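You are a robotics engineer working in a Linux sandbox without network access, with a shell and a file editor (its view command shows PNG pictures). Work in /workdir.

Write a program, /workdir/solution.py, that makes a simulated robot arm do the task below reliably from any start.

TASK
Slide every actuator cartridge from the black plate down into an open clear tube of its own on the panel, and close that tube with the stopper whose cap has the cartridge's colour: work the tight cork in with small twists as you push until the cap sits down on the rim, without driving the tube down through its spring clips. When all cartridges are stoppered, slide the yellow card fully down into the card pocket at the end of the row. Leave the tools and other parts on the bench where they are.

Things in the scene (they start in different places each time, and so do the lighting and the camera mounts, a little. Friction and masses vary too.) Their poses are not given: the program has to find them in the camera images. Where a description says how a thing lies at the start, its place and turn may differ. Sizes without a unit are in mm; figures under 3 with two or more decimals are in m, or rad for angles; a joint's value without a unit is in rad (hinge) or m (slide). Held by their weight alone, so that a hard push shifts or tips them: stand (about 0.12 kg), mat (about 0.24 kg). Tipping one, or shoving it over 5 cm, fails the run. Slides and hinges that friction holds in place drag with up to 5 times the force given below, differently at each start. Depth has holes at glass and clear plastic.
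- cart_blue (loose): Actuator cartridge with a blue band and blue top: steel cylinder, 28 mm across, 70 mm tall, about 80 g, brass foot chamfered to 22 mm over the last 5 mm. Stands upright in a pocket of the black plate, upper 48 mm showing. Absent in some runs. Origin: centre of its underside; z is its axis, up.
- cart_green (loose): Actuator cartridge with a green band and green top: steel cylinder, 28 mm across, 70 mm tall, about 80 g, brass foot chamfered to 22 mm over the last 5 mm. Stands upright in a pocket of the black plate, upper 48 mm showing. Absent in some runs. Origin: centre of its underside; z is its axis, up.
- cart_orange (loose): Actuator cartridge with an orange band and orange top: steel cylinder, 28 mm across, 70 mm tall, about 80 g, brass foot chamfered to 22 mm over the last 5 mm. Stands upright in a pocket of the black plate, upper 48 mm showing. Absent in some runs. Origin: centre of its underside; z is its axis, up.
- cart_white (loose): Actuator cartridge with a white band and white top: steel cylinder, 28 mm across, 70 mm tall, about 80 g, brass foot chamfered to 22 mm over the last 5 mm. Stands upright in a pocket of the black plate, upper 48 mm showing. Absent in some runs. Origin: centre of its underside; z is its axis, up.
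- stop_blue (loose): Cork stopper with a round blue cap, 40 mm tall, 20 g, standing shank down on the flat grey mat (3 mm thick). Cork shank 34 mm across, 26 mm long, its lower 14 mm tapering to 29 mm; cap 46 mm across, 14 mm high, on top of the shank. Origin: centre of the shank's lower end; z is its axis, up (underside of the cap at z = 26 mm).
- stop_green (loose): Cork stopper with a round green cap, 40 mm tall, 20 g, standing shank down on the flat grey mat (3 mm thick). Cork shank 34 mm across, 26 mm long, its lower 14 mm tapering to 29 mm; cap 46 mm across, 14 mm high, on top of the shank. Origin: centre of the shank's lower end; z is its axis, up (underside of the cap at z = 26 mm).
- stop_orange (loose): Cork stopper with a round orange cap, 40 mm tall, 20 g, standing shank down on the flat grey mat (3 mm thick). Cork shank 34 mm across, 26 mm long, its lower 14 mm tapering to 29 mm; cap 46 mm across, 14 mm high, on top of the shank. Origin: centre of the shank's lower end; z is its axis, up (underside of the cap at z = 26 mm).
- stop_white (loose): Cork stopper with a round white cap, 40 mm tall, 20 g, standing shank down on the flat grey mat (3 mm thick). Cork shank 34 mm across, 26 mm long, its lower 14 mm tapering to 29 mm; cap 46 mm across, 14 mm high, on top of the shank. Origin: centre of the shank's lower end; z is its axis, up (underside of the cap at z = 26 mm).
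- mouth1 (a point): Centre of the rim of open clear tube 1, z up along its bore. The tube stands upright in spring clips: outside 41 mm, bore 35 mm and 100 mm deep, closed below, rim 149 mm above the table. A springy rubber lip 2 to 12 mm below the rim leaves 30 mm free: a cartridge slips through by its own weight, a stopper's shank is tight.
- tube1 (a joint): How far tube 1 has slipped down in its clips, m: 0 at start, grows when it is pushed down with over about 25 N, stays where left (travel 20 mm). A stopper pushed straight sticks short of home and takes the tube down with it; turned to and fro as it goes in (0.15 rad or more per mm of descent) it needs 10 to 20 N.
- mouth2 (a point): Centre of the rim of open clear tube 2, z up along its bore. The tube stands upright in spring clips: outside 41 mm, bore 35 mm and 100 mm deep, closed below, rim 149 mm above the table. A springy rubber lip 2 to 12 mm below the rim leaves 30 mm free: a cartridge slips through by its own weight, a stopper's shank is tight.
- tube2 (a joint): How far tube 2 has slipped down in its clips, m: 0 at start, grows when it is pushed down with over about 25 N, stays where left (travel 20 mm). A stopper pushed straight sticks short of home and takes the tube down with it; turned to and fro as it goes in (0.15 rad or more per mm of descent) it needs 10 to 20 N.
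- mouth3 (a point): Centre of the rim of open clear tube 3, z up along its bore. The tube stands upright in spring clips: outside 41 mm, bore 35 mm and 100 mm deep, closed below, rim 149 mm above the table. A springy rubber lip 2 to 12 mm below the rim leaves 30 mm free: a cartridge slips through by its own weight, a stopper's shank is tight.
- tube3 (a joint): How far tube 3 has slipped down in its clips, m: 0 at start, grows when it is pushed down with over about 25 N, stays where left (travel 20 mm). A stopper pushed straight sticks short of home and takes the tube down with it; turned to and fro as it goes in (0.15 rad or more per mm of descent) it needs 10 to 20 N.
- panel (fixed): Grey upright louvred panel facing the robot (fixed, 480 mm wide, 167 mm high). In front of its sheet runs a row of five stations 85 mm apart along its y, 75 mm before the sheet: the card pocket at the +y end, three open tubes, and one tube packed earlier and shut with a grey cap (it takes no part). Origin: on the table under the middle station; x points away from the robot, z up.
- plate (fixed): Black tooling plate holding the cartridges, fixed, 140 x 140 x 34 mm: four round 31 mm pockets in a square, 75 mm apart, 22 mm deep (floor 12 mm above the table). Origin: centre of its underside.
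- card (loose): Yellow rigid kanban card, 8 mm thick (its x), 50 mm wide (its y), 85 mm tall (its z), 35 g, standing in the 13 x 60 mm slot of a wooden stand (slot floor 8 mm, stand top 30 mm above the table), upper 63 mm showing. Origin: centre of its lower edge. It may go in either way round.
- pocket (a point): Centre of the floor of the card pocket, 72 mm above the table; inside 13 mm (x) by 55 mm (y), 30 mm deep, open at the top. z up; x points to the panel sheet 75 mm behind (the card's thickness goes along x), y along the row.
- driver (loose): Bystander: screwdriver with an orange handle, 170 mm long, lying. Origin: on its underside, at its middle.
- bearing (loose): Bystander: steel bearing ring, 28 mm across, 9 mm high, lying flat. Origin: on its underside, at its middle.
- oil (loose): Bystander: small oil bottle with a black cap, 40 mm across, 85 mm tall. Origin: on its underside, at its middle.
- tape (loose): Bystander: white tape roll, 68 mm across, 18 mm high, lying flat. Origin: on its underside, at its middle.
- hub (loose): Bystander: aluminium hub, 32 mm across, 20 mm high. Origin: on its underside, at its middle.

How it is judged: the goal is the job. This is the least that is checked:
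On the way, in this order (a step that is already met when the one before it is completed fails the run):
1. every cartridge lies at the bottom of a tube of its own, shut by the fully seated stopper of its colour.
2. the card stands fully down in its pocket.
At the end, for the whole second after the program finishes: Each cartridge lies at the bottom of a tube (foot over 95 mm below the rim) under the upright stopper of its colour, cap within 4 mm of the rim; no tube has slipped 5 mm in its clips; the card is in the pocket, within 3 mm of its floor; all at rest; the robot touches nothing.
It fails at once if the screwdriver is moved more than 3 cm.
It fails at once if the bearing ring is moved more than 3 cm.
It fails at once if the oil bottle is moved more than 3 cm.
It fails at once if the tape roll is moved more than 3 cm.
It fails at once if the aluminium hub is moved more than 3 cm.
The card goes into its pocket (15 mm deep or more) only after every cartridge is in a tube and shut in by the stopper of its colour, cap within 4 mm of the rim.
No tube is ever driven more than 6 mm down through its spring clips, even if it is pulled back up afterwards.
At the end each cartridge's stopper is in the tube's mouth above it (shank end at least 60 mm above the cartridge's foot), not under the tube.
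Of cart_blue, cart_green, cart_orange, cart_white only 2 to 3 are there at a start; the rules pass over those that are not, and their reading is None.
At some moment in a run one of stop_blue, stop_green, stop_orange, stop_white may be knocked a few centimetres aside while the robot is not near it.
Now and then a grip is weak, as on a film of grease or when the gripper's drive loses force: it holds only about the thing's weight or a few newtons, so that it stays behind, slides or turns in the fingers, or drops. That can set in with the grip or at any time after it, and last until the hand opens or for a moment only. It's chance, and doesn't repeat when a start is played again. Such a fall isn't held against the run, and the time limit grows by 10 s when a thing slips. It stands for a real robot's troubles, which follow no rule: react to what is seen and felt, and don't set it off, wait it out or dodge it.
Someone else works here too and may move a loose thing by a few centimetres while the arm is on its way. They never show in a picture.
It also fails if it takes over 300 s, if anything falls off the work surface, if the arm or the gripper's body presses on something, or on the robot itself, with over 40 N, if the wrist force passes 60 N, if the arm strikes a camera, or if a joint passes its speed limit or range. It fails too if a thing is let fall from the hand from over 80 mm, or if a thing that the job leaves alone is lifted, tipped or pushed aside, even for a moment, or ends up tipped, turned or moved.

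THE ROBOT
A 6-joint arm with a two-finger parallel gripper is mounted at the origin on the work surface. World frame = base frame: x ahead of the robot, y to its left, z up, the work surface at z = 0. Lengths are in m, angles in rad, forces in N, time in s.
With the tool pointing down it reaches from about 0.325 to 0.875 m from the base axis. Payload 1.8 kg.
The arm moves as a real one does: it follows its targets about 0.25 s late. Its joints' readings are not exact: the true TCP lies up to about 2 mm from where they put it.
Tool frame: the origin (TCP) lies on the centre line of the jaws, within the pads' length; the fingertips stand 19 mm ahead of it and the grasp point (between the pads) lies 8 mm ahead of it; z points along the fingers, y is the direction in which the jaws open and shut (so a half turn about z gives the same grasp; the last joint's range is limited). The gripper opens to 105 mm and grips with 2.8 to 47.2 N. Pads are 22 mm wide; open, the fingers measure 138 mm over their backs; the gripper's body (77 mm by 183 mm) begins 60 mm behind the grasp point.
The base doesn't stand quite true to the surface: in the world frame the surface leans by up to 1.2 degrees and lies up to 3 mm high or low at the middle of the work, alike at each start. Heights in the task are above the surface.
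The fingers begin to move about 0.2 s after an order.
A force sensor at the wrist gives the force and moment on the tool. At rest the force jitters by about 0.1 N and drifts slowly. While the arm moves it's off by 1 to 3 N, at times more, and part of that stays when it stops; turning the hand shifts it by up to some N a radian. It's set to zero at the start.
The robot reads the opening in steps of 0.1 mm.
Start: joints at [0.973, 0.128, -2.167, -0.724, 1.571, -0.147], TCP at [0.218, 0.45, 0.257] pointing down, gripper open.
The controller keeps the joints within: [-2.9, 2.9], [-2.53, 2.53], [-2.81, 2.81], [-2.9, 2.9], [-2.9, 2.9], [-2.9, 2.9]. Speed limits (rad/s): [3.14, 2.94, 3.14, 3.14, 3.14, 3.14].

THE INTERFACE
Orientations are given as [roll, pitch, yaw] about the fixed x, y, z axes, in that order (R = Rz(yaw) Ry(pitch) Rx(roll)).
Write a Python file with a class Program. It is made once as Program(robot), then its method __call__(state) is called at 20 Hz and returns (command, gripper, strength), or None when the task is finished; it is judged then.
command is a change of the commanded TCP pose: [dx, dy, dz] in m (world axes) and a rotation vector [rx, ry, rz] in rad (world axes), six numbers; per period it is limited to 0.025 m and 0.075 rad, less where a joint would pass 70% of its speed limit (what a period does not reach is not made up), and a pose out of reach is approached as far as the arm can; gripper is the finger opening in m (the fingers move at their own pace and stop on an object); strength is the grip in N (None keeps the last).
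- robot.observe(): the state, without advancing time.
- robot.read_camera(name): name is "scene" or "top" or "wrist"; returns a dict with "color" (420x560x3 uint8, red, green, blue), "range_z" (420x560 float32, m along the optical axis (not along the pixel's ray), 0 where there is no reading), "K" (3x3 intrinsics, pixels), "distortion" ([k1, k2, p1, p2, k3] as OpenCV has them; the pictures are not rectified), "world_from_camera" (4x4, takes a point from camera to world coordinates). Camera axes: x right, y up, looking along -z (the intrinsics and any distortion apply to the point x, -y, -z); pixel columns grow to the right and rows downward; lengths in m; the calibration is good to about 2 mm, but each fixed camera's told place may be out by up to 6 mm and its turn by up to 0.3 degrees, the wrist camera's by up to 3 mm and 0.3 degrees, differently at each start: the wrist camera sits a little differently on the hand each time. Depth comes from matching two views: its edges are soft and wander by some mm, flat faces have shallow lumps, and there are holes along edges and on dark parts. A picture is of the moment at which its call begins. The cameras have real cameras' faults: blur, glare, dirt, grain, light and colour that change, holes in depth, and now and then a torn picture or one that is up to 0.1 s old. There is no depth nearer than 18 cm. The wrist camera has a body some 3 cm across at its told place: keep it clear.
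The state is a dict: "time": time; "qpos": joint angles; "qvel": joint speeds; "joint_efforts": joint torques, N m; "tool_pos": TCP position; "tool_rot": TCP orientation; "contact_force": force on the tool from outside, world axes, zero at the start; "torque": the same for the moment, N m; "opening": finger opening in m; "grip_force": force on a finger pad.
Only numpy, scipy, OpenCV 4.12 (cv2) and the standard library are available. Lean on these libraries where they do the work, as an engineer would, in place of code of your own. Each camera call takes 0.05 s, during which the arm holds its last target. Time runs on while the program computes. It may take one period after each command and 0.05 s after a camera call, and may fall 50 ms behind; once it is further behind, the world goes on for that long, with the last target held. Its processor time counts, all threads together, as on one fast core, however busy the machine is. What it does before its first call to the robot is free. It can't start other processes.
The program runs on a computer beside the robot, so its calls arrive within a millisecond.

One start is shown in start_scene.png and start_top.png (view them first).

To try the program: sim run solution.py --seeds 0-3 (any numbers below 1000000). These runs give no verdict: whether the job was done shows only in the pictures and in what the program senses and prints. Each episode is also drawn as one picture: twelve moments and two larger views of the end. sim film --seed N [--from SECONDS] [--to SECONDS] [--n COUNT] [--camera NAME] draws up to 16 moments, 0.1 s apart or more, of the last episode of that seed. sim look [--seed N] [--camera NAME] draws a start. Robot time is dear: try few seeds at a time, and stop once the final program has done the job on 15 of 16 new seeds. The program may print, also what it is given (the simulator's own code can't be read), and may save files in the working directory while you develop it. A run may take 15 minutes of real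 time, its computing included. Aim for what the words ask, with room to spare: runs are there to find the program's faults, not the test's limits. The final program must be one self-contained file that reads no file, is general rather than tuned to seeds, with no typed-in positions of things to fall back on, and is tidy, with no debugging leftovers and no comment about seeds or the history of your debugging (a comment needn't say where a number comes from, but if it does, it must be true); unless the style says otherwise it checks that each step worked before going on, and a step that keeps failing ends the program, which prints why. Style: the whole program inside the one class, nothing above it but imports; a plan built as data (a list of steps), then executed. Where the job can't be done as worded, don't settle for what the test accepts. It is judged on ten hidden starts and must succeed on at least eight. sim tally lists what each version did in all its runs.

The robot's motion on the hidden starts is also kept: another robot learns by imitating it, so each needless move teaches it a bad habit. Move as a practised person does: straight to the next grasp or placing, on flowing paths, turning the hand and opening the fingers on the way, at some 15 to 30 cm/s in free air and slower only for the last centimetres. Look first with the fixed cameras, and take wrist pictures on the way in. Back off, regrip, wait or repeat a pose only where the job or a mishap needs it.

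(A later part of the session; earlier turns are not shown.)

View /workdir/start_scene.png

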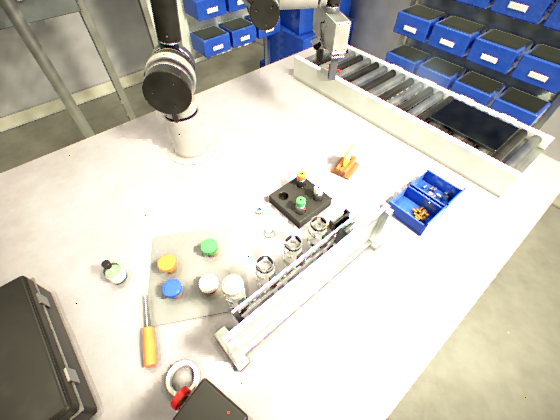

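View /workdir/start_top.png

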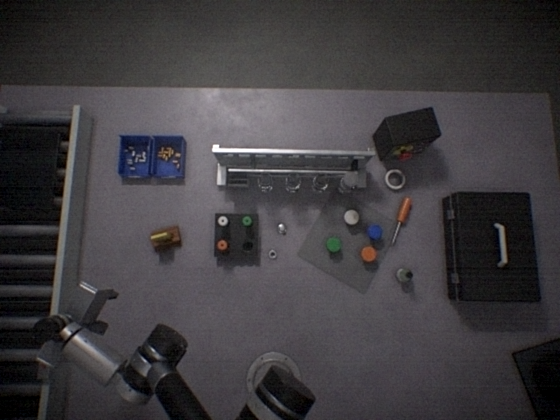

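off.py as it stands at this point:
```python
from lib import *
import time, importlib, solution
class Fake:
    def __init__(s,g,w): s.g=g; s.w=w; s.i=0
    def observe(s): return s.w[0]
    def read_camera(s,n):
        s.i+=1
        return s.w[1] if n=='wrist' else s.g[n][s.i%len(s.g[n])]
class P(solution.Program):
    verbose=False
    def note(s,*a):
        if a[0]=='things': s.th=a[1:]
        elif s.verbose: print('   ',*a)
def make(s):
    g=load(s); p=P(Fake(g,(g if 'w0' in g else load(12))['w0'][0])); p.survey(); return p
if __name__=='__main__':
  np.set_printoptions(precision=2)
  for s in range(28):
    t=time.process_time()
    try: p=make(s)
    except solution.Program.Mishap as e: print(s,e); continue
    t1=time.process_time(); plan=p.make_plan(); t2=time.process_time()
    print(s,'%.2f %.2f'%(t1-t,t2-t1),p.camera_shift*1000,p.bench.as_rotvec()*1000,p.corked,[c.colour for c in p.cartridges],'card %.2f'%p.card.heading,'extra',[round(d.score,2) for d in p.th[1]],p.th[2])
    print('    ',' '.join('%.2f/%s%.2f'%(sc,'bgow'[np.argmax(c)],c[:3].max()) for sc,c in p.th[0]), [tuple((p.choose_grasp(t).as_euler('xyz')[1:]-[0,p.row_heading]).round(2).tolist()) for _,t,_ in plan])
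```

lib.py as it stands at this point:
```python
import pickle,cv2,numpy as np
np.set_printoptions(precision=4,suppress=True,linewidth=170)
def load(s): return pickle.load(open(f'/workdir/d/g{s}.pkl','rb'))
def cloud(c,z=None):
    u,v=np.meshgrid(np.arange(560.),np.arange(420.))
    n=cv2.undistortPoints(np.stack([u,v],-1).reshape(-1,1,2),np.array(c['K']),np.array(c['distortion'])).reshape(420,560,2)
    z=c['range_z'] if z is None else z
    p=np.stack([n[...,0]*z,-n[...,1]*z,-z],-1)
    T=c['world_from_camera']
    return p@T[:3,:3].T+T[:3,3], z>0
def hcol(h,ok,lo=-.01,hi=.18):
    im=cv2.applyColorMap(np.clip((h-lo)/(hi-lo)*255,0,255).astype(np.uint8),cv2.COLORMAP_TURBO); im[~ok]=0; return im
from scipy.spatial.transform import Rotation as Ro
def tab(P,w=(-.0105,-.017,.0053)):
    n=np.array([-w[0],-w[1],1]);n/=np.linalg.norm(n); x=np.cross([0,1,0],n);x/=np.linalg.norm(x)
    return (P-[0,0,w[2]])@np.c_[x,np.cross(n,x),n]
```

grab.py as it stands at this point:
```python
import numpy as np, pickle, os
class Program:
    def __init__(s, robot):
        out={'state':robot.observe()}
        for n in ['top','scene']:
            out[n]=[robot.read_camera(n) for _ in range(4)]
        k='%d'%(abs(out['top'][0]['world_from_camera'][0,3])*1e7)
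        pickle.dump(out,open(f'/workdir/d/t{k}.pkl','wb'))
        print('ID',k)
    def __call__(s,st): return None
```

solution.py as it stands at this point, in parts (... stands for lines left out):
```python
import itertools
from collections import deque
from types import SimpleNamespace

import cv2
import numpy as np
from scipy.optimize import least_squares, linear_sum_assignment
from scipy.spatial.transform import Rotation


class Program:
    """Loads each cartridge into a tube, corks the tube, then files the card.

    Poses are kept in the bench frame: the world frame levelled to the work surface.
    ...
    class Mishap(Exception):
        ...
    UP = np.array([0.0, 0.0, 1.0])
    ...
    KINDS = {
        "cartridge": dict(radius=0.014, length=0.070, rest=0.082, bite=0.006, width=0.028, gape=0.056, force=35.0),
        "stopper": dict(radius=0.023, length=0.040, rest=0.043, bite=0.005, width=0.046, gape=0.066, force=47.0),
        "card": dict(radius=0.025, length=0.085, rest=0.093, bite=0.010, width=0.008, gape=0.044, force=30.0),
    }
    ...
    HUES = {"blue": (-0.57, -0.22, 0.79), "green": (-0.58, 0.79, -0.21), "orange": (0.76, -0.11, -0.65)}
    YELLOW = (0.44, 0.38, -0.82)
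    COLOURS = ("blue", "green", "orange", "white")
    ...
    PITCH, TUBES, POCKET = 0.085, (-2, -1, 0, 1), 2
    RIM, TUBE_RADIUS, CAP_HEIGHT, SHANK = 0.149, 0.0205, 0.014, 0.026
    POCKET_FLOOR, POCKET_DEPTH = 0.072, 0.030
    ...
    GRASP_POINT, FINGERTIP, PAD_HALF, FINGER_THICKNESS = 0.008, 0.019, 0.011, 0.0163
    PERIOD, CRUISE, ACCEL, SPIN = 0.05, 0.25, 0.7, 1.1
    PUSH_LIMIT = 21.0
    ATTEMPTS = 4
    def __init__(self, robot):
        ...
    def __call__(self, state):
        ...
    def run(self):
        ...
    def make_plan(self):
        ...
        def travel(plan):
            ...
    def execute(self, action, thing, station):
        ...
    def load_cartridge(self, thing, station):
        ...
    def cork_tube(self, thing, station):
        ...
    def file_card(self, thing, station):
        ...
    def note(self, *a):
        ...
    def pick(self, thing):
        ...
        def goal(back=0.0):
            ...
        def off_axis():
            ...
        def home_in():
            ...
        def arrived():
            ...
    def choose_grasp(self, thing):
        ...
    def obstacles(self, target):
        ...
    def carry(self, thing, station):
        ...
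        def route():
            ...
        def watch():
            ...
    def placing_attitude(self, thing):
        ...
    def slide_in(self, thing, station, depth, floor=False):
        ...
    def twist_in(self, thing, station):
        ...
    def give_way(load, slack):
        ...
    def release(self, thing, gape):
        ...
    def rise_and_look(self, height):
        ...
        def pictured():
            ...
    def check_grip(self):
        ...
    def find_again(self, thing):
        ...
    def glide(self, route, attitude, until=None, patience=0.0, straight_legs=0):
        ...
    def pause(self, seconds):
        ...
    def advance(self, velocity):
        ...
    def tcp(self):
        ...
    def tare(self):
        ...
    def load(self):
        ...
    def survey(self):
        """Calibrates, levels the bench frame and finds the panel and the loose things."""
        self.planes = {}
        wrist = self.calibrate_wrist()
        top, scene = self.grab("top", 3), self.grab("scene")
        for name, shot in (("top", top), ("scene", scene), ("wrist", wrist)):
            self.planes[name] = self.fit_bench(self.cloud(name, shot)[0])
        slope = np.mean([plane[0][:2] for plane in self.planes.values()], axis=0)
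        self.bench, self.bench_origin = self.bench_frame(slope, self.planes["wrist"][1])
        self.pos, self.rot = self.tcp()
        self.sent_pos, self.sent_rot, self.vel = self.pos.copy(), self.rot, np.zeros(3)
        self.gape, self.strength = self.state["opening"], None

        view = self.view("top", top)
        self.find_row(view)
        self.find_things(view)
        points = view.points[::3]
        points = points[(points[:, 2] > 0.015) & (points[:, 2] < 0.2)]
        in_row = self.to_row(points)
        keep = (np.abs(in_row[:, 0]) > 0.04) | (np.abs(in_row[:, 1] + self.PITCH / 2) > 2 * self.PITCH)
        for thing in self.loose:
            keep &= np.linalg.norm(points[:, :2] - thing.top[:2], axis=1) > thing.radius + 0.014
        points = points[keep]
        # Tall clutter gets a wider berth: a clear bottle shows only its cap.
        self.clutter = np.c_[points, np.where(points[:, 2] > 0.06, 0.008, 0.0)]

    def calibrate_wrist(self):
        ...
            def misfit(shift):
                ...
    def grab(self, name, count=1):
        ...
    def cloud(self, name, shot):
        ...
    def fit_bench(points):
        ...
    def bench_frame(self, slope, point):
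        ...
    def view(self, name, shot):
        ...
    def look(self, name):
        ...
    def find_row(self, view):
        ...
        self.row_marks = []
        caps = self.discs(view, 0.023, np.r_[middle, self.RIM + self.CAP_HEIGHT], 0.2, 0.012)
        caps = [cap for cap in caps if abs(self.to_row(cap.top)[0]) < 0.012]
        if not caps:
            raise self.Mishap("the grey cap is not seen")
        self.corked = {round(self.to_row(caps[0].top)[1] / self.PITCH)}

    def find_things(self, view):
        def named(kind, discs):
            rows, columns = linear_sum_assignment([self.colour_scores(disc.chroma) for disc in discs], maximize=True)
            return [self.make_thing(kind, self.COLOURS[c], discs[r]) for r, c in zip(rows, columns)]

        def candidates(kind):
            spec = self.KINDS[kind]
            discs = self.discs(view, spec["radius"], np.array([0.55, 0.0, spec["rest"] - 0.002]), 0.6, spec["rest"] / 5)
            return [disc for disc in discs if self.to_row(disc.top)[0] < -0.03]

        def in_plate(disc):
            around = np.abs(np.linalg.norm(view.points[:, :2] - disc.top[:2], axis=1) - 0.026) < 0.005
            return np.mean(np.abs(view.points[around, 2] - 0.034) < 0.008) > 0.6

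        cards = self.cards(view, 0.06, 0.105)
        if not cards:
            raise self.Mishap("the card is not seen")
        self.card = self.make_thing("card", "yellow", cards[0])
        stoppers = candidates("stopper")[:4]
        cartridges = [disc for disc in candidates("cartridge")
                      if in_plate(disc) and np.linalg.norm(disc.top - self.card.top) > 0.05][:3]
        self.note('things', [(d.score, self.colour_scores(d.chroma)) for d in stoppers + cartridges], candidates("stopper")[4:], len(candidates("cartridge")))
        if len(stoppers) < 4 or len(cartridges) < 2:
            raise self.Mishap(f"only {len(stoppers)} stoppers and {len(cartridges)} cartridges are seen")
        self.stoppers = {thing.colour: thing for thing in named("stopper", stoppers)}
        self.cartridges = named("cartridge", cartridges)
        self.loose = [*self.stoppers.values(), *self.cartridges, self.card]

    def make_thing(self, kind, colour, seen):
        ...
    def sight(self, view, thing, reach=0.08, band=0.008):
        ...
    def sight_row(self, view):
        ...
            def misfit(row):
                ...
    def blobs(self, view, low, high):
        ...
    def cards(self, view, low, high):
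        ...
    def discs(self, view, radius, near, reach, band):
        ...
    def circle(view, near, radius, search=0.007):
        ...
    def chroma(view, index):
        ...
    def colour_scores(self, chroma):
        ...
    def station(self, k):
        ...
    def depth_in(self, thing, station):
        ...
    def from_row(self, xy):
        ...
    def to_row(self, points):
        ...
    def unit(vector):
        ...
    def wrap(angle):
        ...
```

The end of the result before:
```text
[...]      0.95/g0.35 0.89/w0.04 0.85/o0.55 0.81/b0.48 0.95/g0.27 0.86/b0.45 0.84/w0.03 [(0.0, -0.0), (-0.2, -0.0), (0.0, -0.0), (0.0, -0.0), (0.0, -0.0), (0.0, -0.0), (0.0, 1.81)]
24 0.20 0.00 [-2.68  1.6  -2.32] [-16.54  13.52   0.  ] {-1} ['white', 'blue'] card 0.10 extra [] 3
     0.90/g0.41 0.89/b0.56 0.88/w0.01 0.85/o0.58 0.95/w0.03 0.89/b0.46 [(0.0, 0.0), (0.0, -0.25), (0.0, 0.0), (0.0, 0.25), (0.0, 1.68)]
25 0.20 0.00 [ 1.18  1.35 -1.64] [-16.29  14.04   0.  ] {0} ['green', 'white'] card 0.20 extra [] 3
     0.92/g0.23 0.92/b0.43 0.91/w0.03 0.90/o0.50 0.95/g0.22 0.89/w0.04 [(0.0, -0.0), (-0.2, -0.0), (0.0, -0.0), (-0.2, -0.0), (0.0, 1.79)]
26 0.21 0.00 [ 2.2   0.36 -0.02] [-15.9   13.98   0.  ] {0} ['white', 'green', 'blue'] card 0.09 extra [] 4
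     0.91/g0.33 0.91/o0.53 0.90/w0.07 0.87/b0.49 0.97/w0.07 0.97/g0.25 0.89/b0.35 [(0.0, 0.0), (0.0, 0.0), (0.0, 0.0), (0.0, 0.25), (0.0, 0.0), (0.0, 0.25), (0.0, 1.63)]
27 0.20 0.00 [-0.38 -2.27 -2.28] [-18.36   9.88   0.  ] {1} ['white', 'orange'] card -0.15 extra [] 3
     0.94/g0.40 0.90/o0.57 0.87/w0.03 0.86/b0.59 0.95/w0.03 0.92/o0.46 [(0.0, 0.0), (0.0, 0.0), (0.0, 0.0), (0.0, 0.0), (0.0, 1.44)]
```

```bash
cd /workdir; python3 - <<'E'
s=open('solution.py').read()
s=s.replace("self.find_things(view)","self.find_things(view, self.view(\"scene\", scene))")
s=s.replace('''    def find_things(self, view):
        def named(kind, discs):
''','''    def find_things(self, view, side_view):
        def named(kind, discs):
            for disc in discs:
                face = np.flatnonzero(np.abs(side_view.points[:, 2] - self.KINDS[kind]["rest"]) < 0.006)
                face = face[np.linalg.norm(side_view.points[face, :2] - disc.top[:2], axis=1) < self.KINDS[kind]["radius"] + 0.004]
                if len(face) > 25:
                    disc.chroma = (disc.chroma + self.chroma(side_view, face)) / 2
''')
l=[x for x in s.split('\n') if "self.note('things'" in x][0]
s=s.replace(l+'\n','').replace("        self.loose = [*self","%s\n        self.loose = [*self"%l)
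open('solution.py','w').write(s)
E
python3 off.py | grep '^  ' | cut -c1-85
cat > dev.py <<'E'
import sys; sys.path.insert(0,'/workdir')
import numpy as np, pickle, traceback, solution
np.set_printoptions(precision=1,suppress=True,linewidth=200)
class Rec:
    def __init__(s,r): s.r=r; s.pics=[]
    def observe(s): return s.r.observe()
    def read_camera(s,n):
        st=s.r.observe(); c=s.r.read_camera(n); s.pics.append((n,st,c)); return c
class Program(solution.Program):
    def __init__(s,robot):
        s.log=[]; s.notes=[]; super().__init__(Rec(robot))
    def note(s,*a):
        s.notes.append((s.robot.observe()['time'],)+tuple(x.copy() if isinstance(x,np.ndarray) else x for x in a))
    def __call__(s,st):
        try: o=super().__call__(st)
        except Exception: traceback.print_exc(file=sys.stdout); o=None
        if o is not None:
            g=s.job; nm=[]
            while g is not None: nm.append(g.__name__); g=g.gi_yieldfrom
            s.log.append((st,s.pos.copy(),s.rot.as_quat(),o,nm[2:]))
        else:
            k='%d'%(abs([c for n,_,c in s.robot.pics if n=='top'][0]['world_from_camera'][0,3])*1e7)
            pickle.dump(dict(log=s.log,notes=[n for n in s.notes if n[1]!='things'],pics=s.robot.pics,bench=(s.bench.as_quat(),s.bench_origin)),open(f'/workdir/d/t{k}.pkl','wb')); print('ID',k)
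        return o
E
cat > go.sh <<'E'
#!/bin/bash
cd /workdir; sim run ${2:-dev.py} --seeds $1 > log; python3 - <<'P'
import re,os
t=open('/workdir/log').read()
for blk in re.split(r'(?m)^(?=seed \d+:)',t):
    m=re.match(r'seed (\d+):.*?ID (\d+)',blk,re.S)
    if m: os.rename(f'/workdir/d/t{m[2]}.pkl',f'/workdir/d/r{m[1]}.pkl')
P
grep -v "^ *ID \|printed:\|drawn" log | sed 's/peaks (.*): //'
E
chmod +x go.sh
cat > show.py <<'E'
from lib import *
import sys
np.set_printoptions(precision=1)
r=pickle.load(open(f'd/r{sys.argv[1]}.pkl','rb')); keys=sys.argv[2].split(',')
t0,t1=(float(sys.argv[3]),float(sys.argv[4])) if len(sys.argv)>3 else (0,999)
def f(x):
    if isinstance(x,str): return x
    if isinstance(x,int): return str(x)
    x=np.array(x,float); return str((x*1000 if np.abs(x).max(initial=0)<1 else x).round(1)).replace('\n','')
k=0
for n in r['notes']:
    if n[1] in keys and t0<=n[0]<=t1:
        if n[1]=='tw':
            k+=1
            if k%6: continue
            print('%.2f tw %.1f'%(n[0],n[2]*1000),n[3],n[4][:2]*1000)
        elif n[1]=='mark': print('%.2f mark'%n[0],n[2],n[3]*1000,np.array(n[4][1:])*1000)
        elif n[1] in('slid','jam'): print('%.2f'%n[0],n[1],'%.1f'%(n[2]*1000),n[3],n[4]*1000)
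        else: print('%.2f'%n[0],*[f(x) for x in n[1:]])
if 'log' in keys:
    B=Ro.from_quat(r['bench'][0]).inv(); step=int(sys.argv[5]) if len(sys.argv)>5 else 4
    for i,(st,p,q,o,nm) in enumerate(r['log']):
        if t0<=st['time']<=t1 and i%step==0:
            m=B.apply(st['tool_pos']-r['bench'][1])
            print('%.2f'%st['time'],'/'.join(nm[1:]),p*1000,m*1000,'yaw %.2f'%st['tool_rot'][2],st['contact_force'],'%.1f %.0f'%(st['opening']*1000,st['grip_force']))
E
./go.sh 0-1; python3 show.py 0 fix,held,mark,slid,jam,gap,tw
```

```text
     0.95/g0.39 0.95/o0.59 0.92/b0.51 0.90/w0.02 0.95/g0.20 0.92/o0.33 0.92/b0.17 [(0
     0.93/g0.37 0.91/w0.02 0.89/o0.46 0.84/b0.54 1.00/b0.39 0.86/w0.04 0.86/o0.52 [(0
     0.93/b0.72 0.91/o0.72 0.91/g0.46 0.87/w0.04 0.97/w0.04 0.95/b0.61 0.92/g0.37 [(0
     0.97/b0.68 0.88/o0.67 0.84/w0.02 0.82/g0.53 0.95/g0.44 0.92/b0.51 0.91/w0.04 [(0
     0.92/o0.50 0.92/g0.35 0.87/b0.42 0.85/w0.02 1.00/g0.44 0.95/o0.51 0.89/w0.03 [(0
     0.95/b0.68 0.93/g0.50 0.88/w0.04 0.85/o0.73 0.95/b0.43 0.92/w0.02 0.92/g0.24 [(0
     0.96/w0.02 0.91/g0.43 0.90/o0.70 0.83/b0.61 1.00/b0.31 0.97/g0.19 [(0.0, 0.0), (
     0.93/g0.56 0.91/w0.01 0.87/b0.75 0.84/o0.78 0.97/g0.53 0.84/o0.76 [(0.0, -0.0), 
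     0.94/g0.35 0.94/w0.04 0.92/o0.48 0.86/b0.54 0.92/b0.56 0.89/o0.56 0.89/g0.40 [(0
     0.94/w0.08 0.89/b0.60 0.89/o0.46 0.86/g0.38 0.97/w0.08 0.92/g0.19 0.89/b0.34 [(0
     0.91/g0.37 0.89/b0.50 0.89/o0.57 0.85/w0.02 1.00/o0.52 0.95/w0.04 0.86/g0.30 [(0
     0.98/o0.59 0.96/g0.43 0.92/w0.03 0.86/b0.65 1.00/g0.38 0.97/w0.01 [(0.0, 0.0), (
     0.98/o0.59 0.90/b0.60 0.89/w0.00 0.89/g0.38 1.00/w0.01 0.97/b0.50 [(0.0, -0.0), 
     0.93/g0.39 0.90/w0.01 0.88/o0.46 0.87/b0.57 0.89/g0.38 0.88/b0.58 0.86/w0.02 [(0
     0.92/g0.52 0.92/w0.06 0.91/o0.72 0.90/b0.80 0.95/g0.43 0.95/w0.00 [(0.0, -0.0), 
     0.93/b0.74 0.90/g0.46 0.87/o0.68 0.83/w0.02 0.95/b0.75 0.95/w0.01 0.92/g0.43 [(0
     0.93/o0.58 0.90/g0.25 0.89/b0.57 0.85/w0.02 0.95/g0.32 0.92/w0.03 0.86/b0.58 [(0
     0.91/o0.40 0.91/w0.03 0.91/g0.25 0.84/b0.37 1.00/o0.62 0.86/w0.00 [(0.0, 0.0), (
     0.94/o0.40 0.92/w0.03 0.90/b0.72 0.88/g0.29 1.00/g0.37 0.89/b0.77 0.86/w0.02 [(0
     0.92/o0.58 0.89/b0.59 0.86/w0.01 0.85/g0.30 0.89/o0.55 0.86/w0.01 [(0.0, -0.0), 
     0.94/g0.60 0.93/o0.86 0.88/w0.02 0.86/b0.96 0.95/g0.48 0.92/w0.03 [(0.0, -0.0), 
     0.95/o0.70 0.91/w0.01 0.83/g0.41 0.83/b0.61 0.95/w0.02 0.89/o0.61 [(0.0, 0.0), (
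     0.89/w0.02 0.86/g0.50 0.86/o0.59 0.85/b0.58 0.89/g0.41 0.89/w0.02 0.89/o0.56 [(0
     0.95/g0.56 0.89/w0.03 0.85/o0.77 0.81/b0.74 0.95/g0.47 0.86/b0.75 0.84/w0.02 [(0
     0.90/g0.43 0.89/b0.63 0.88/w0.02 0.85/o0.69 0.95/w0.01 0.89/b0.57 [(0.0, 0.0), (
     0.92/g0.39 0.92/b0.69 0.91/w0.03 0.90/o0.71 0.95/g0.45 0.89/w0.03 [(0.0, -0.0), 
     0.91/g0.48 0.91/o0.66 0.90/w0.04 0.87/b0.68 0.97/w0.04 0.97/g0.20 0.89/b0.34 [(0
     0.94/g0.46 0.90/o0.56 0.87/w0.03 0.86/b0.68 0.95/w0.03 0.92/o0.49 [(0.0, 0.0), (
seed 0: stopped at 79.63 s: the program stopped with an error, or used up its computing time (79.63 s, 0.12 s of it while the program computed)
  {'wrist_N': 25.78, 'joint_speed': 0.46}; upsets: ['stop_blue knocked at 52.8 s']
    Traceback (most recent call last):
      File "/workdir/dev.py", line 23, in __call__
        pickle.dump(dict(log=s.log,notes=[n for n in s.notes if n[1]!='things'],pics=s.robot.pics,bench=(s.bench.as_quat(),s.bench_origin)),open(f'/workdir/d/t{k}.pkl','wb')); print('ID',k)
        ~~~~~~~~~~~^^^^^^^^^^^^^^^^^^^^^^^^^^^^^^^^^^^^^^^^^^^^^^^^^^^^^^^^^^^^^^^^^^^^^^^^^^^^^^^^^^^^^^^^^^^^^^^^^^^^^^^^^^^^^^^^^^^^^^^^^^^^^^^^^^^^^^^^^^^^^^^^^^^^^^^^^^^
    OSError: [Errno 27] File too large
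    Done.
seed 1: stopped at 121.63 s: the program stopped with an error, or used up its computing time (121.63 s, 0.13 s of it while the program computed)
  {'wrist_N': 29.06, 'joint_speed': 0.46}; upsets: ['stop_orange knocked at 47.0 s']
    Traceback (most recent call last):
      File "/workdir/dev.py", line 23, in __call__
        pickle.dump(dict(log=s.log,notes=[n for n in s.notes if n[1]!='things'],pics=s.robot.pics,bench=(s.bench.as_quat(),s.bench_origin)),open(f'/workdir/d/t{k}.pkl','wb')); print('ID',k)
        ~~~~~~~~~~~^^^^^^^^^^^^^^^^^^^^^^^^^^^^^^^^^^^^^^^^^^^^^^^^^^^^^^^^^^^^^^^^^^^^^^^^^^^^^^^^^^^^^^^^^^^^^^^^^^^^^^^^^^^^^^^^^^^^^^^^^^^^^^^^^^^^^^^^^^^^^^^^^^^^^^^^^^^
    OSError: [Errno 27] File too large
    86.6 s, yellow card, try 1: it will not slide in
    98.5 s, yellow card, try 2: it will not slide in
    110.1 s, yellow card, try 3: it will not slide in
    121.6 s, yellow card, try 4: it will not slide in
    Stopped: the yellow card failed 4 times, last: it will not slide in
2 run
Traceback (most recent call last):
  File "/workdir/show.py", line 4, in <module>
    r=pickle.load(open(f'd/r{sys.argv[1]}.pkl','rb')); keys=sys.argv[2].split(',')
                  ~~~~^^^^^^^^^^^^^^^^^^^^^^^^^^^^^^
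FileNotFoundError: [Errno 2] No such file or directory: 'd/r0.pkl'
```

```bash
cd /workdir; ls -la d/t* pics; rm d/t*; python3 - <<'E'
s=open('dev.py').read()
s=s.replace("pics=s.robot.pics,","pics=[(n,a,pack(c)) for n,a,c in s.robot.pics],")
s=s.replace("class Rec:","""import cv2
def pack(c):
    c=dict(c); c['color']=cv2.imencode('.jpg',c['color'],[1,92])[1]; c['range_z']=cv2.imencode('.png',(np.minimum(c['range_z'],6)*5000).round().astype(np.uint16))[1]; return c
class Rec:""")
open('dev.py','w').write(s)
E
cat >> lib.py <<'E'
def unpack(c):
    c=dict(c); c['color']=cv2.imdecode(c['color'],1); c['range_z']=cv2.imdecode(c['range_z'],-1).astype(np.float32)/5000; return c
def run(s):
    r=pickle.load(open(f'/workdir/d/r{s}.pkl','rb')); r['pics']=[(n,a,unpack(c)) for n,a,c in r['pics']]; return r
E
cp $(ls -t pics/*_1.png | head -1) v.png; ./go.sh 1;  python3 show.py 1 fix,held,mark,slid,jam,gap,tw | head -230
```

View /workdir/v.png

```text
-rw-r--r-- 1 agent agent 67108864 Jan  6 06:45 d/t3198943.pkl
-rw-r--r-- 1 agent agent 67108864 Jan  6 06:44 d/t3371695.pkl

pics:
total 26988
drwxr-xr-x 2 agent agent    4096 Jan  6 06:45 .
drwxr-xr-x 4 agent agent    4096 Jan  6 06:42 ..
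-rw-r--r-- 1 agent agent 1826157 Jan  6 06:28 film_15_0.png
-rw-r--r-- 1 agent agent 1357261 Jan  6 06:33 film_31_12.png
-rw-r--r-- 1 agent agent 1441884 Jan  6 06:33 film_31_13.png
-rw-r--r-- 1 agent agent 1362731 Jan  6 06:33 film_31_14.png
-rw-r--r-- 1 agent agent 1358700 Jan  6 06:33 film_31_15.png
-rw-r--r-- 1 agent agent 1349911 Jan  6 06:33 film_31_16.png
-rw-r--r-- 1 agent agent 1471460 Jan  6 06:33 film_31_17.png
-rw-r--r-- 1 agent agent 1371460 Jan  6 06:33 film_31_18.png
-rw-r--r-- 1 agent agent 1345939 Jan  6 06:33 film_31_19.png
-rw-r--r-- 1 agent agent 1403191 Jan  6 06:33 film_31_20.png
-rw-r--r-- 1 agent agent 1366782 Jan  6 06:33 film_31_21.png
-rw-r--r-- 1 agent agent 1409868 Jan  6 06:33 film_31_22.png
-rw-r--r-- 1 agent agent 1377839 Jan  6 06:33 film_31_23.png
-rw-r--r-- 1 agent agent 1438002 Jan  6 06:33 film_31_24.png
-rw-r--r-- 1 agent agent 1377023 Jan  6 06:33 film_31_25.png
-rw-r--r-- 1 agent agent 1342957 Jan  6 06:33 film_31_26.png
-rw-r--r-- 1 agent agent 1376385 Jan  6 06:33 film_31_27.png
-rw-r--r-- 1 agent agent 1850800 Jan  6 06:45 film_33_0.png
-rw-r--r-- 1 agent agent 1759383 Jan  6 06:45 film_33_1.png
seed 1: ran (80.39 s, 0.39 s of it while the program computed)
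  {'wrist_N': 26.5, 'joint_speed': 0.46}; upsets: ['stop_orange knocked at 47.1 s']
    Done.
1 run
4.03 fix white cartridge [[ 490.8 -228.6   84.3] [ 491.1 -229.2   84.3] [ 490.8 -228.9   84.3] [ 491.2 -229.2   84.3] [ 491.3 -229.1   84.3]]
5.33 held [-0.7  0.   3.7] [-0.7  0.1  3.7] [3.1 0.  0.1]
6.97 mark -2 [ 2.9 -9.2  1.6] [ 685.7 -208.5  150.6]
7.08 mark -2 [ 0.1  0.1 -0.2] [ 685.7 -208.4  150.5]
7.17 mark -2 [-0.3 -0.2 -0.1] [ 685.4 -208.6  150.4]
7.28 mark -2 [ 0.4 -0.3 -0.1] [ 686.  -208.8  150.4]
7.38 mark -2 [ 0.1 -0.2 -0.1] [ 685.8 -208.8  150.4]
9.32 slid 46.0 [ 0.3 -7.9  4.9] [ -0.4   1.2 -46. ]
10.28 mark -2 [-0.3 -0.6 -0.2] [ 685.4 -209.2  150.3]
12.12 fix white stopper [[503.4  43.9  44.6] [503.4  43.8  44.5] [503.5  43.9  44.4] [503.5  43.7  44.4] [503.6  43.6  44.3]]
13.43 held [-0.9  0.   4.8] [-0.9  0.3  4.8] [3.1 0.  0.1]
16.18 tw -9.3 [-0.4  0.2  0.8] [0.4 0.4]
16.48 tw -5.8 [-0.3  0.   0.4] [ 1.7 -0.5]
16.77 tw -1.4 [ 0.1 -0.1  0.5] [ 1.  -0.4]
17.07 tw 3.6 [ 0.8 -1.3  0.7] [-0.5 -0.2]
17.38 tw 6.2 [ 1.1 -3.2  1.2] [-0.6 -0.5]
17.68 tw 7.9 [-0.2 -1.4  2.1] [-0.5 -0.4]
17.98 tw 9.1 [-0.7 -0.3  4.6] [-0.3 -0.5]
18.27 tw 10.3 [ 0.9 -1.   5.7] [-0.2 -0.9]
18.57 tw 10.9 [-2.1 -0.4  8.9] [ 0.1 -0.9]
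18.88 tw 12.3 [-3.2  0.2 10.6] [ 0.2 -0.6]
19.18 tw 13.0 [-5.  -0.2 12.2] [ 0.4 -0.6]
19.48 tw 14.3 [-1.7 -1.1 11.2] [ 0.1 -0.9]
19.77 tw 15.1 [-0.6 -2.3 13.1] [ 0.2 -0.9]
20.07 tw 16.6 [-5.  -0.  15.1] [ 0.2 -0.5]
20.38 tw 16.9 [-7.4  0.8 20.5] [ 0.5 -0.7]
20.68 tw 17.2 [-4.8  2.3 22. ] [ 0.4 -1.2]
20.98 tw 18.6 [ 6.  -2.7  5.6] [-0.5 -0.9]
21.27 tw 20.9 [ 7.3 -2.4  4.2] [-1.7 -0.6]
21.57 tw 21.8 [ 3.9  0.7 10.5] [-1.3 -0.6]
21.88 tw 23.8 [ 6.1 -1.9  9.3] [-1.4 -1. ]
22.18 tw 25.0 [ 3.6  0.6 11.7] [-0.9 -1. ]
22.48 tw 26.0 [-0.2  2.4 20.5] [-0.3 -0.8]
22.77 tw 26.0 [-3.5  2.3 23.9] [-0.  -0.9]
24.12 gap -0.2 [ 0.4 -0.6 13.8]
25.57 fix orange cartridge [[ 560.7 -201.1   84. ] [ 560.8 -201.2   84.1] [ 560.9 -201.2   84.2] [ 560.9 -201.2   84.1] [ 560.8 -201.5   84.2] [ 560.6 -201.4   84.2]]
26.88 held [-0.7  0.   3.7] [-0.7  0.2  3.7] [3.1 0.  0.1]
28.52 mark -2 [-0.1 -0.  -0.3] [ 685.5 -208.8  150.2]
28.52 mark -1 [ 0.2 -0.  -0.4] [ 679.5 -124.   150. ]
28.52 mark 1 [-0.3 -1.2 -1.1] [666.3  44.4 149.4]
28.62 mark -2 [-0.1  0.1 -0.2] [ 685.6 -208.8  150.1]
28.62 mark -1 [ 0.3 -0.1 -0.3] [ 679.5 -124.1  149.9]
28.73 mark -2 [-0.   0.5 -0.2] [ 685.7 -208.4  150. ]
28.73 mark -1 [ 0.5 -0.  -0.4] [ 679.8 -124.1  149.8]
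28.73 mark 1 [ 0.2 -0.5 -1. ] [666.6  45.  149.2]
28.82 mark -2 [ 0.   0.5 -0.2] [ 685.7 -208.3  150. ]
28.82 mark -1 [ 0.4 -0.2 -0.3] [ 679.7 -124.2  149.8]
28.93 mark -1 [ 0.1 -0.3 -0.3] [ 679.5 -124.4  149.8]
28.93 mark 1 [ 0.4 -1.4 -0.9] [667.   44.1 149.2]
30.68 slid 46.0 [ 0.2 -6.   3.5] [ -0.7   1.3 -46. ]
31.62 mark -1 [ 0.1 -0.4 -0.3] [ 679.5 -124.5  149.7]
33.77 fix orange stopper [[401.5 126.1  44.4] [401.4 126.   44.2] [401.7 126.   44.2] [401.7 125.9  44.1] [401.6 126.1  44. ]]
35.08 held [-1.   0.   4.8] [-1.   0.4  4.8] [3.1 0.  0.1]
37.83 tw -8.2 [-0.3 -0.2  0.4] [-1.6  1.3]
38.12 tw -8.8 [-0.6 -0.1  0.5] [0.6 0.4]
38.42 tw -5.4 [-0.2 -0.   0.4] [ 2.1 -0.4]
38.73 tw -0.4 [-0.5 -0.2  0.6] [ 0.7 -0.2]
39.02 tw 4.6 [-0.3  0.3  0.7] [-0.8 -0.2]
39.33 tw 7.0 [ 0.  -0.1  0.7] [-0.9 -0.4]
39.62 tw 8.6 [0.1 0.1 1.9] [-0.9 -0.1]
39.92 tw 9.5 [-1.1  0.8  4.1] [-0.7 -0.1]
40.23 tw 10.8 [-0.2  0.6  4.9] [-0.7 -0.5]
40.52 tw 11.5 [-2.6  0.2  8. ] [-0.4 -0.5]
40.83 tw 12.8 [-2.6  2.   9.6] [-0.3 -0.1]
41.12 tw 13.5 [-3.1  1.5 11.9] [-0.2 -0.2]
41.42 tw 14.8 [-2.3 -0.7 12.3] [-0.4 -0.5]
41.73 tw 15.5 [-2.8  0.7 14. ] [-0.3 -0.6]
42.02 tw 16.9 [-2.9  0.7 13.9] [-0.4 -0.2]
42.33 tw 17.3 [-5.8  0.2 19.8] [-0.1 -0.2]
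42.62 tw 18.2 [-3.6 -2.5 10.7] [-0.6 -0.6]
42.92 tw 19.9 [ 3.  -3.1  8.8] [-1.1 -0.5]
43.23 tw 22.1 [ 0.6 -0.6  7.9] [-1.3 -0. ]
43.52 tw 23.1 [-2.3  2.2 11.7] [-0.8  0. ]
43.83 tw 25.2 [ 4.9 -0.8  7.9] [-1.1 -0.3]
44.12 tw 25.9 [-1.5 -2.  14.5] [-0.7 -0.4]
44.42 tw 26.4 [-6.1 -0.  19.4] [ 0.  -0.1]
44.73 tw 26.5 [-4.9  0.5 20.7] [ 0.3 -0.2]
46.02 gap 0.1 [-0.1  0.  14.1]
47.77 fix blue cartridge [[ 463.8 -159.5   84.1] [ 463.5 -159.4   84.1] [ 463.2 -159.7   84.2] [ 463.4 -159.6   84.2] [ 463.3 -159.5   84.2]]
49.08 held [-0.8  0.   3.7] [-0.8  0.2  3.7] [3.1 0.  0.1]
51.02 mark -1 [ 0.4  0.4 -0.4] [ 679.8 -123.8  149.5]
51.02 mark 0 [ 0.1  0.6 -0.1] [673.2 -38.8 149.8]
51.12 mark -1 [ 0.1  0.2 -0.4] [ 679.5 -124.   149.4]
51.12 mark 0 [-0.   0.6 -0.1] [673.1 -38.7 149.7]
51.23 mark -1 [ 0.   0.4 -0.4] [ 679.5 -123.7  149.4]
51.23 mark 0 [-0.1  0.4 -0.1] [673.1 -38.9 149.6]
51.33 mark -1 [ 0.   0.1 -0.4] [ 679.6 -123.9  149.3]
51.33 mark 0 [-0.1  0.3 -0.1] [673.1 -38.9 149.6]
51.42 mark -1 [ 0.3  0.7 -0.4] [ 679.9 -123.3  149.2]
51.42 mark 0 [ 0.   0.2 -0.1] [673.2 -39.  149.5]
53.33 slid 47.1 [-0.1 -3.6  1.9] [ -1.6   1.2 -47.1]
54.27 mark 0 [-0.4 -0.4 -0.1] [672.8 -39.5 149.4]
56.27 fix blue stopper [[452.5 231.3  44. ] [452.5 231.   44. ] [452.5 231.2  43.8] [452.7 230.9  43.8] [452.4 231.   43.7]]
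57.58 held [-0.8  0.   4.8] [-0.8  0.7  4.8] [3.1 0.  0.1]
60.27 tw -9.1 [-0.1 -0.   0.5] [-0.5  0.9]
60.58 tw -8.1 [-0.  -0.   0.1] [0.9 0.3]
60.88 tw -5.6 [-0.1  0.1  0.5] [ 2.8 -0.2]
61.17 tw 1.0 [-0.   0.5  0.2] [-0.3 -0.1]
61.48 tw 5.0 [ 2.  -1.3  1.3] [-0.7 -0.6]
61.77 tw 7.1 [ 1.6 -1.9  1.8] [-0.6 -0.6]
62.08 tw 8.4 [-1.2  0.8  3.8] [-0.4 -0.4]
62.38 tw 9.6 [-0.4  0.5  5. ] [-0.3 -0.5]
62.67 tw 10.6 [-0.3 -1.3  7.3] [-0.1 -0.9]
62.98 tw 11.5 [-2.2 -0.1 10.5] [ 0.2 -0.7]
63.27 tw 12.8 [-3.3  0.8 10.9] [ 0.2 -0.3]
63.58 tw 13.6 [-3.8  0.4 12.5] [ 0.2 -0.6]
63.88 tw 14.9 [-1.5 -0.6 12.4] [-0.  -0.9]
64.17 tw 15.7 [-4.   0.8 13.7] [ 0.1 -0.6]
64.47 tw 16.3 [-4.9  1.8 17.3] [ 0.3 -0.4]
64.78 tw 16.6 [-4.9 -0.5 21. ] [ 0.3 -0.6]
65.08 tw 16.7 [-3.5 -1.5 22.2] [ 0.2 -0.9]
65.38 tw 16.8 [-2.7  0.  21.9] [ 0.1 -0.7]
65.67 tw 19.4 [6.5 1.  3.2] [-2.  -0.4]
65.97 tw 20.4 [ 5.3  0.2 10.9] [-1.9 -0.5]
66.28 tw 22.5 [ 6.  -0.6 10.5] [-1.8 -0.9]
66.58 tw 24.2 [ 7.5 -2.2 10.7] [-1.5 -0.8]
66.88 tw 25.5 [ 2.1  2.6 19.8] [-1.  -0.3]
67.17 tw 25.5 [-1.3  0.1 23.4] [-0.2 -0.6]
68.53 gap 0.8 [ 0.5 -0.7 14.8]
70.97 fix yellow card [[508.1 451.2  93.7] [507.9 451.3  93.5] [508.2 451.5  93.5] [508.2 451.3  93.5]]
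72.33 held [-0.3 -0.  -0.4] [-0.3 -0.8 -0.4] [3.1 0.  1.8]
77.38 slid 28.7 [0.1 0.3 3.3] [  0.3  -0.1 -28.7]
78.42 gap 1.2 [ 1.5 -0.1 56.2]
```

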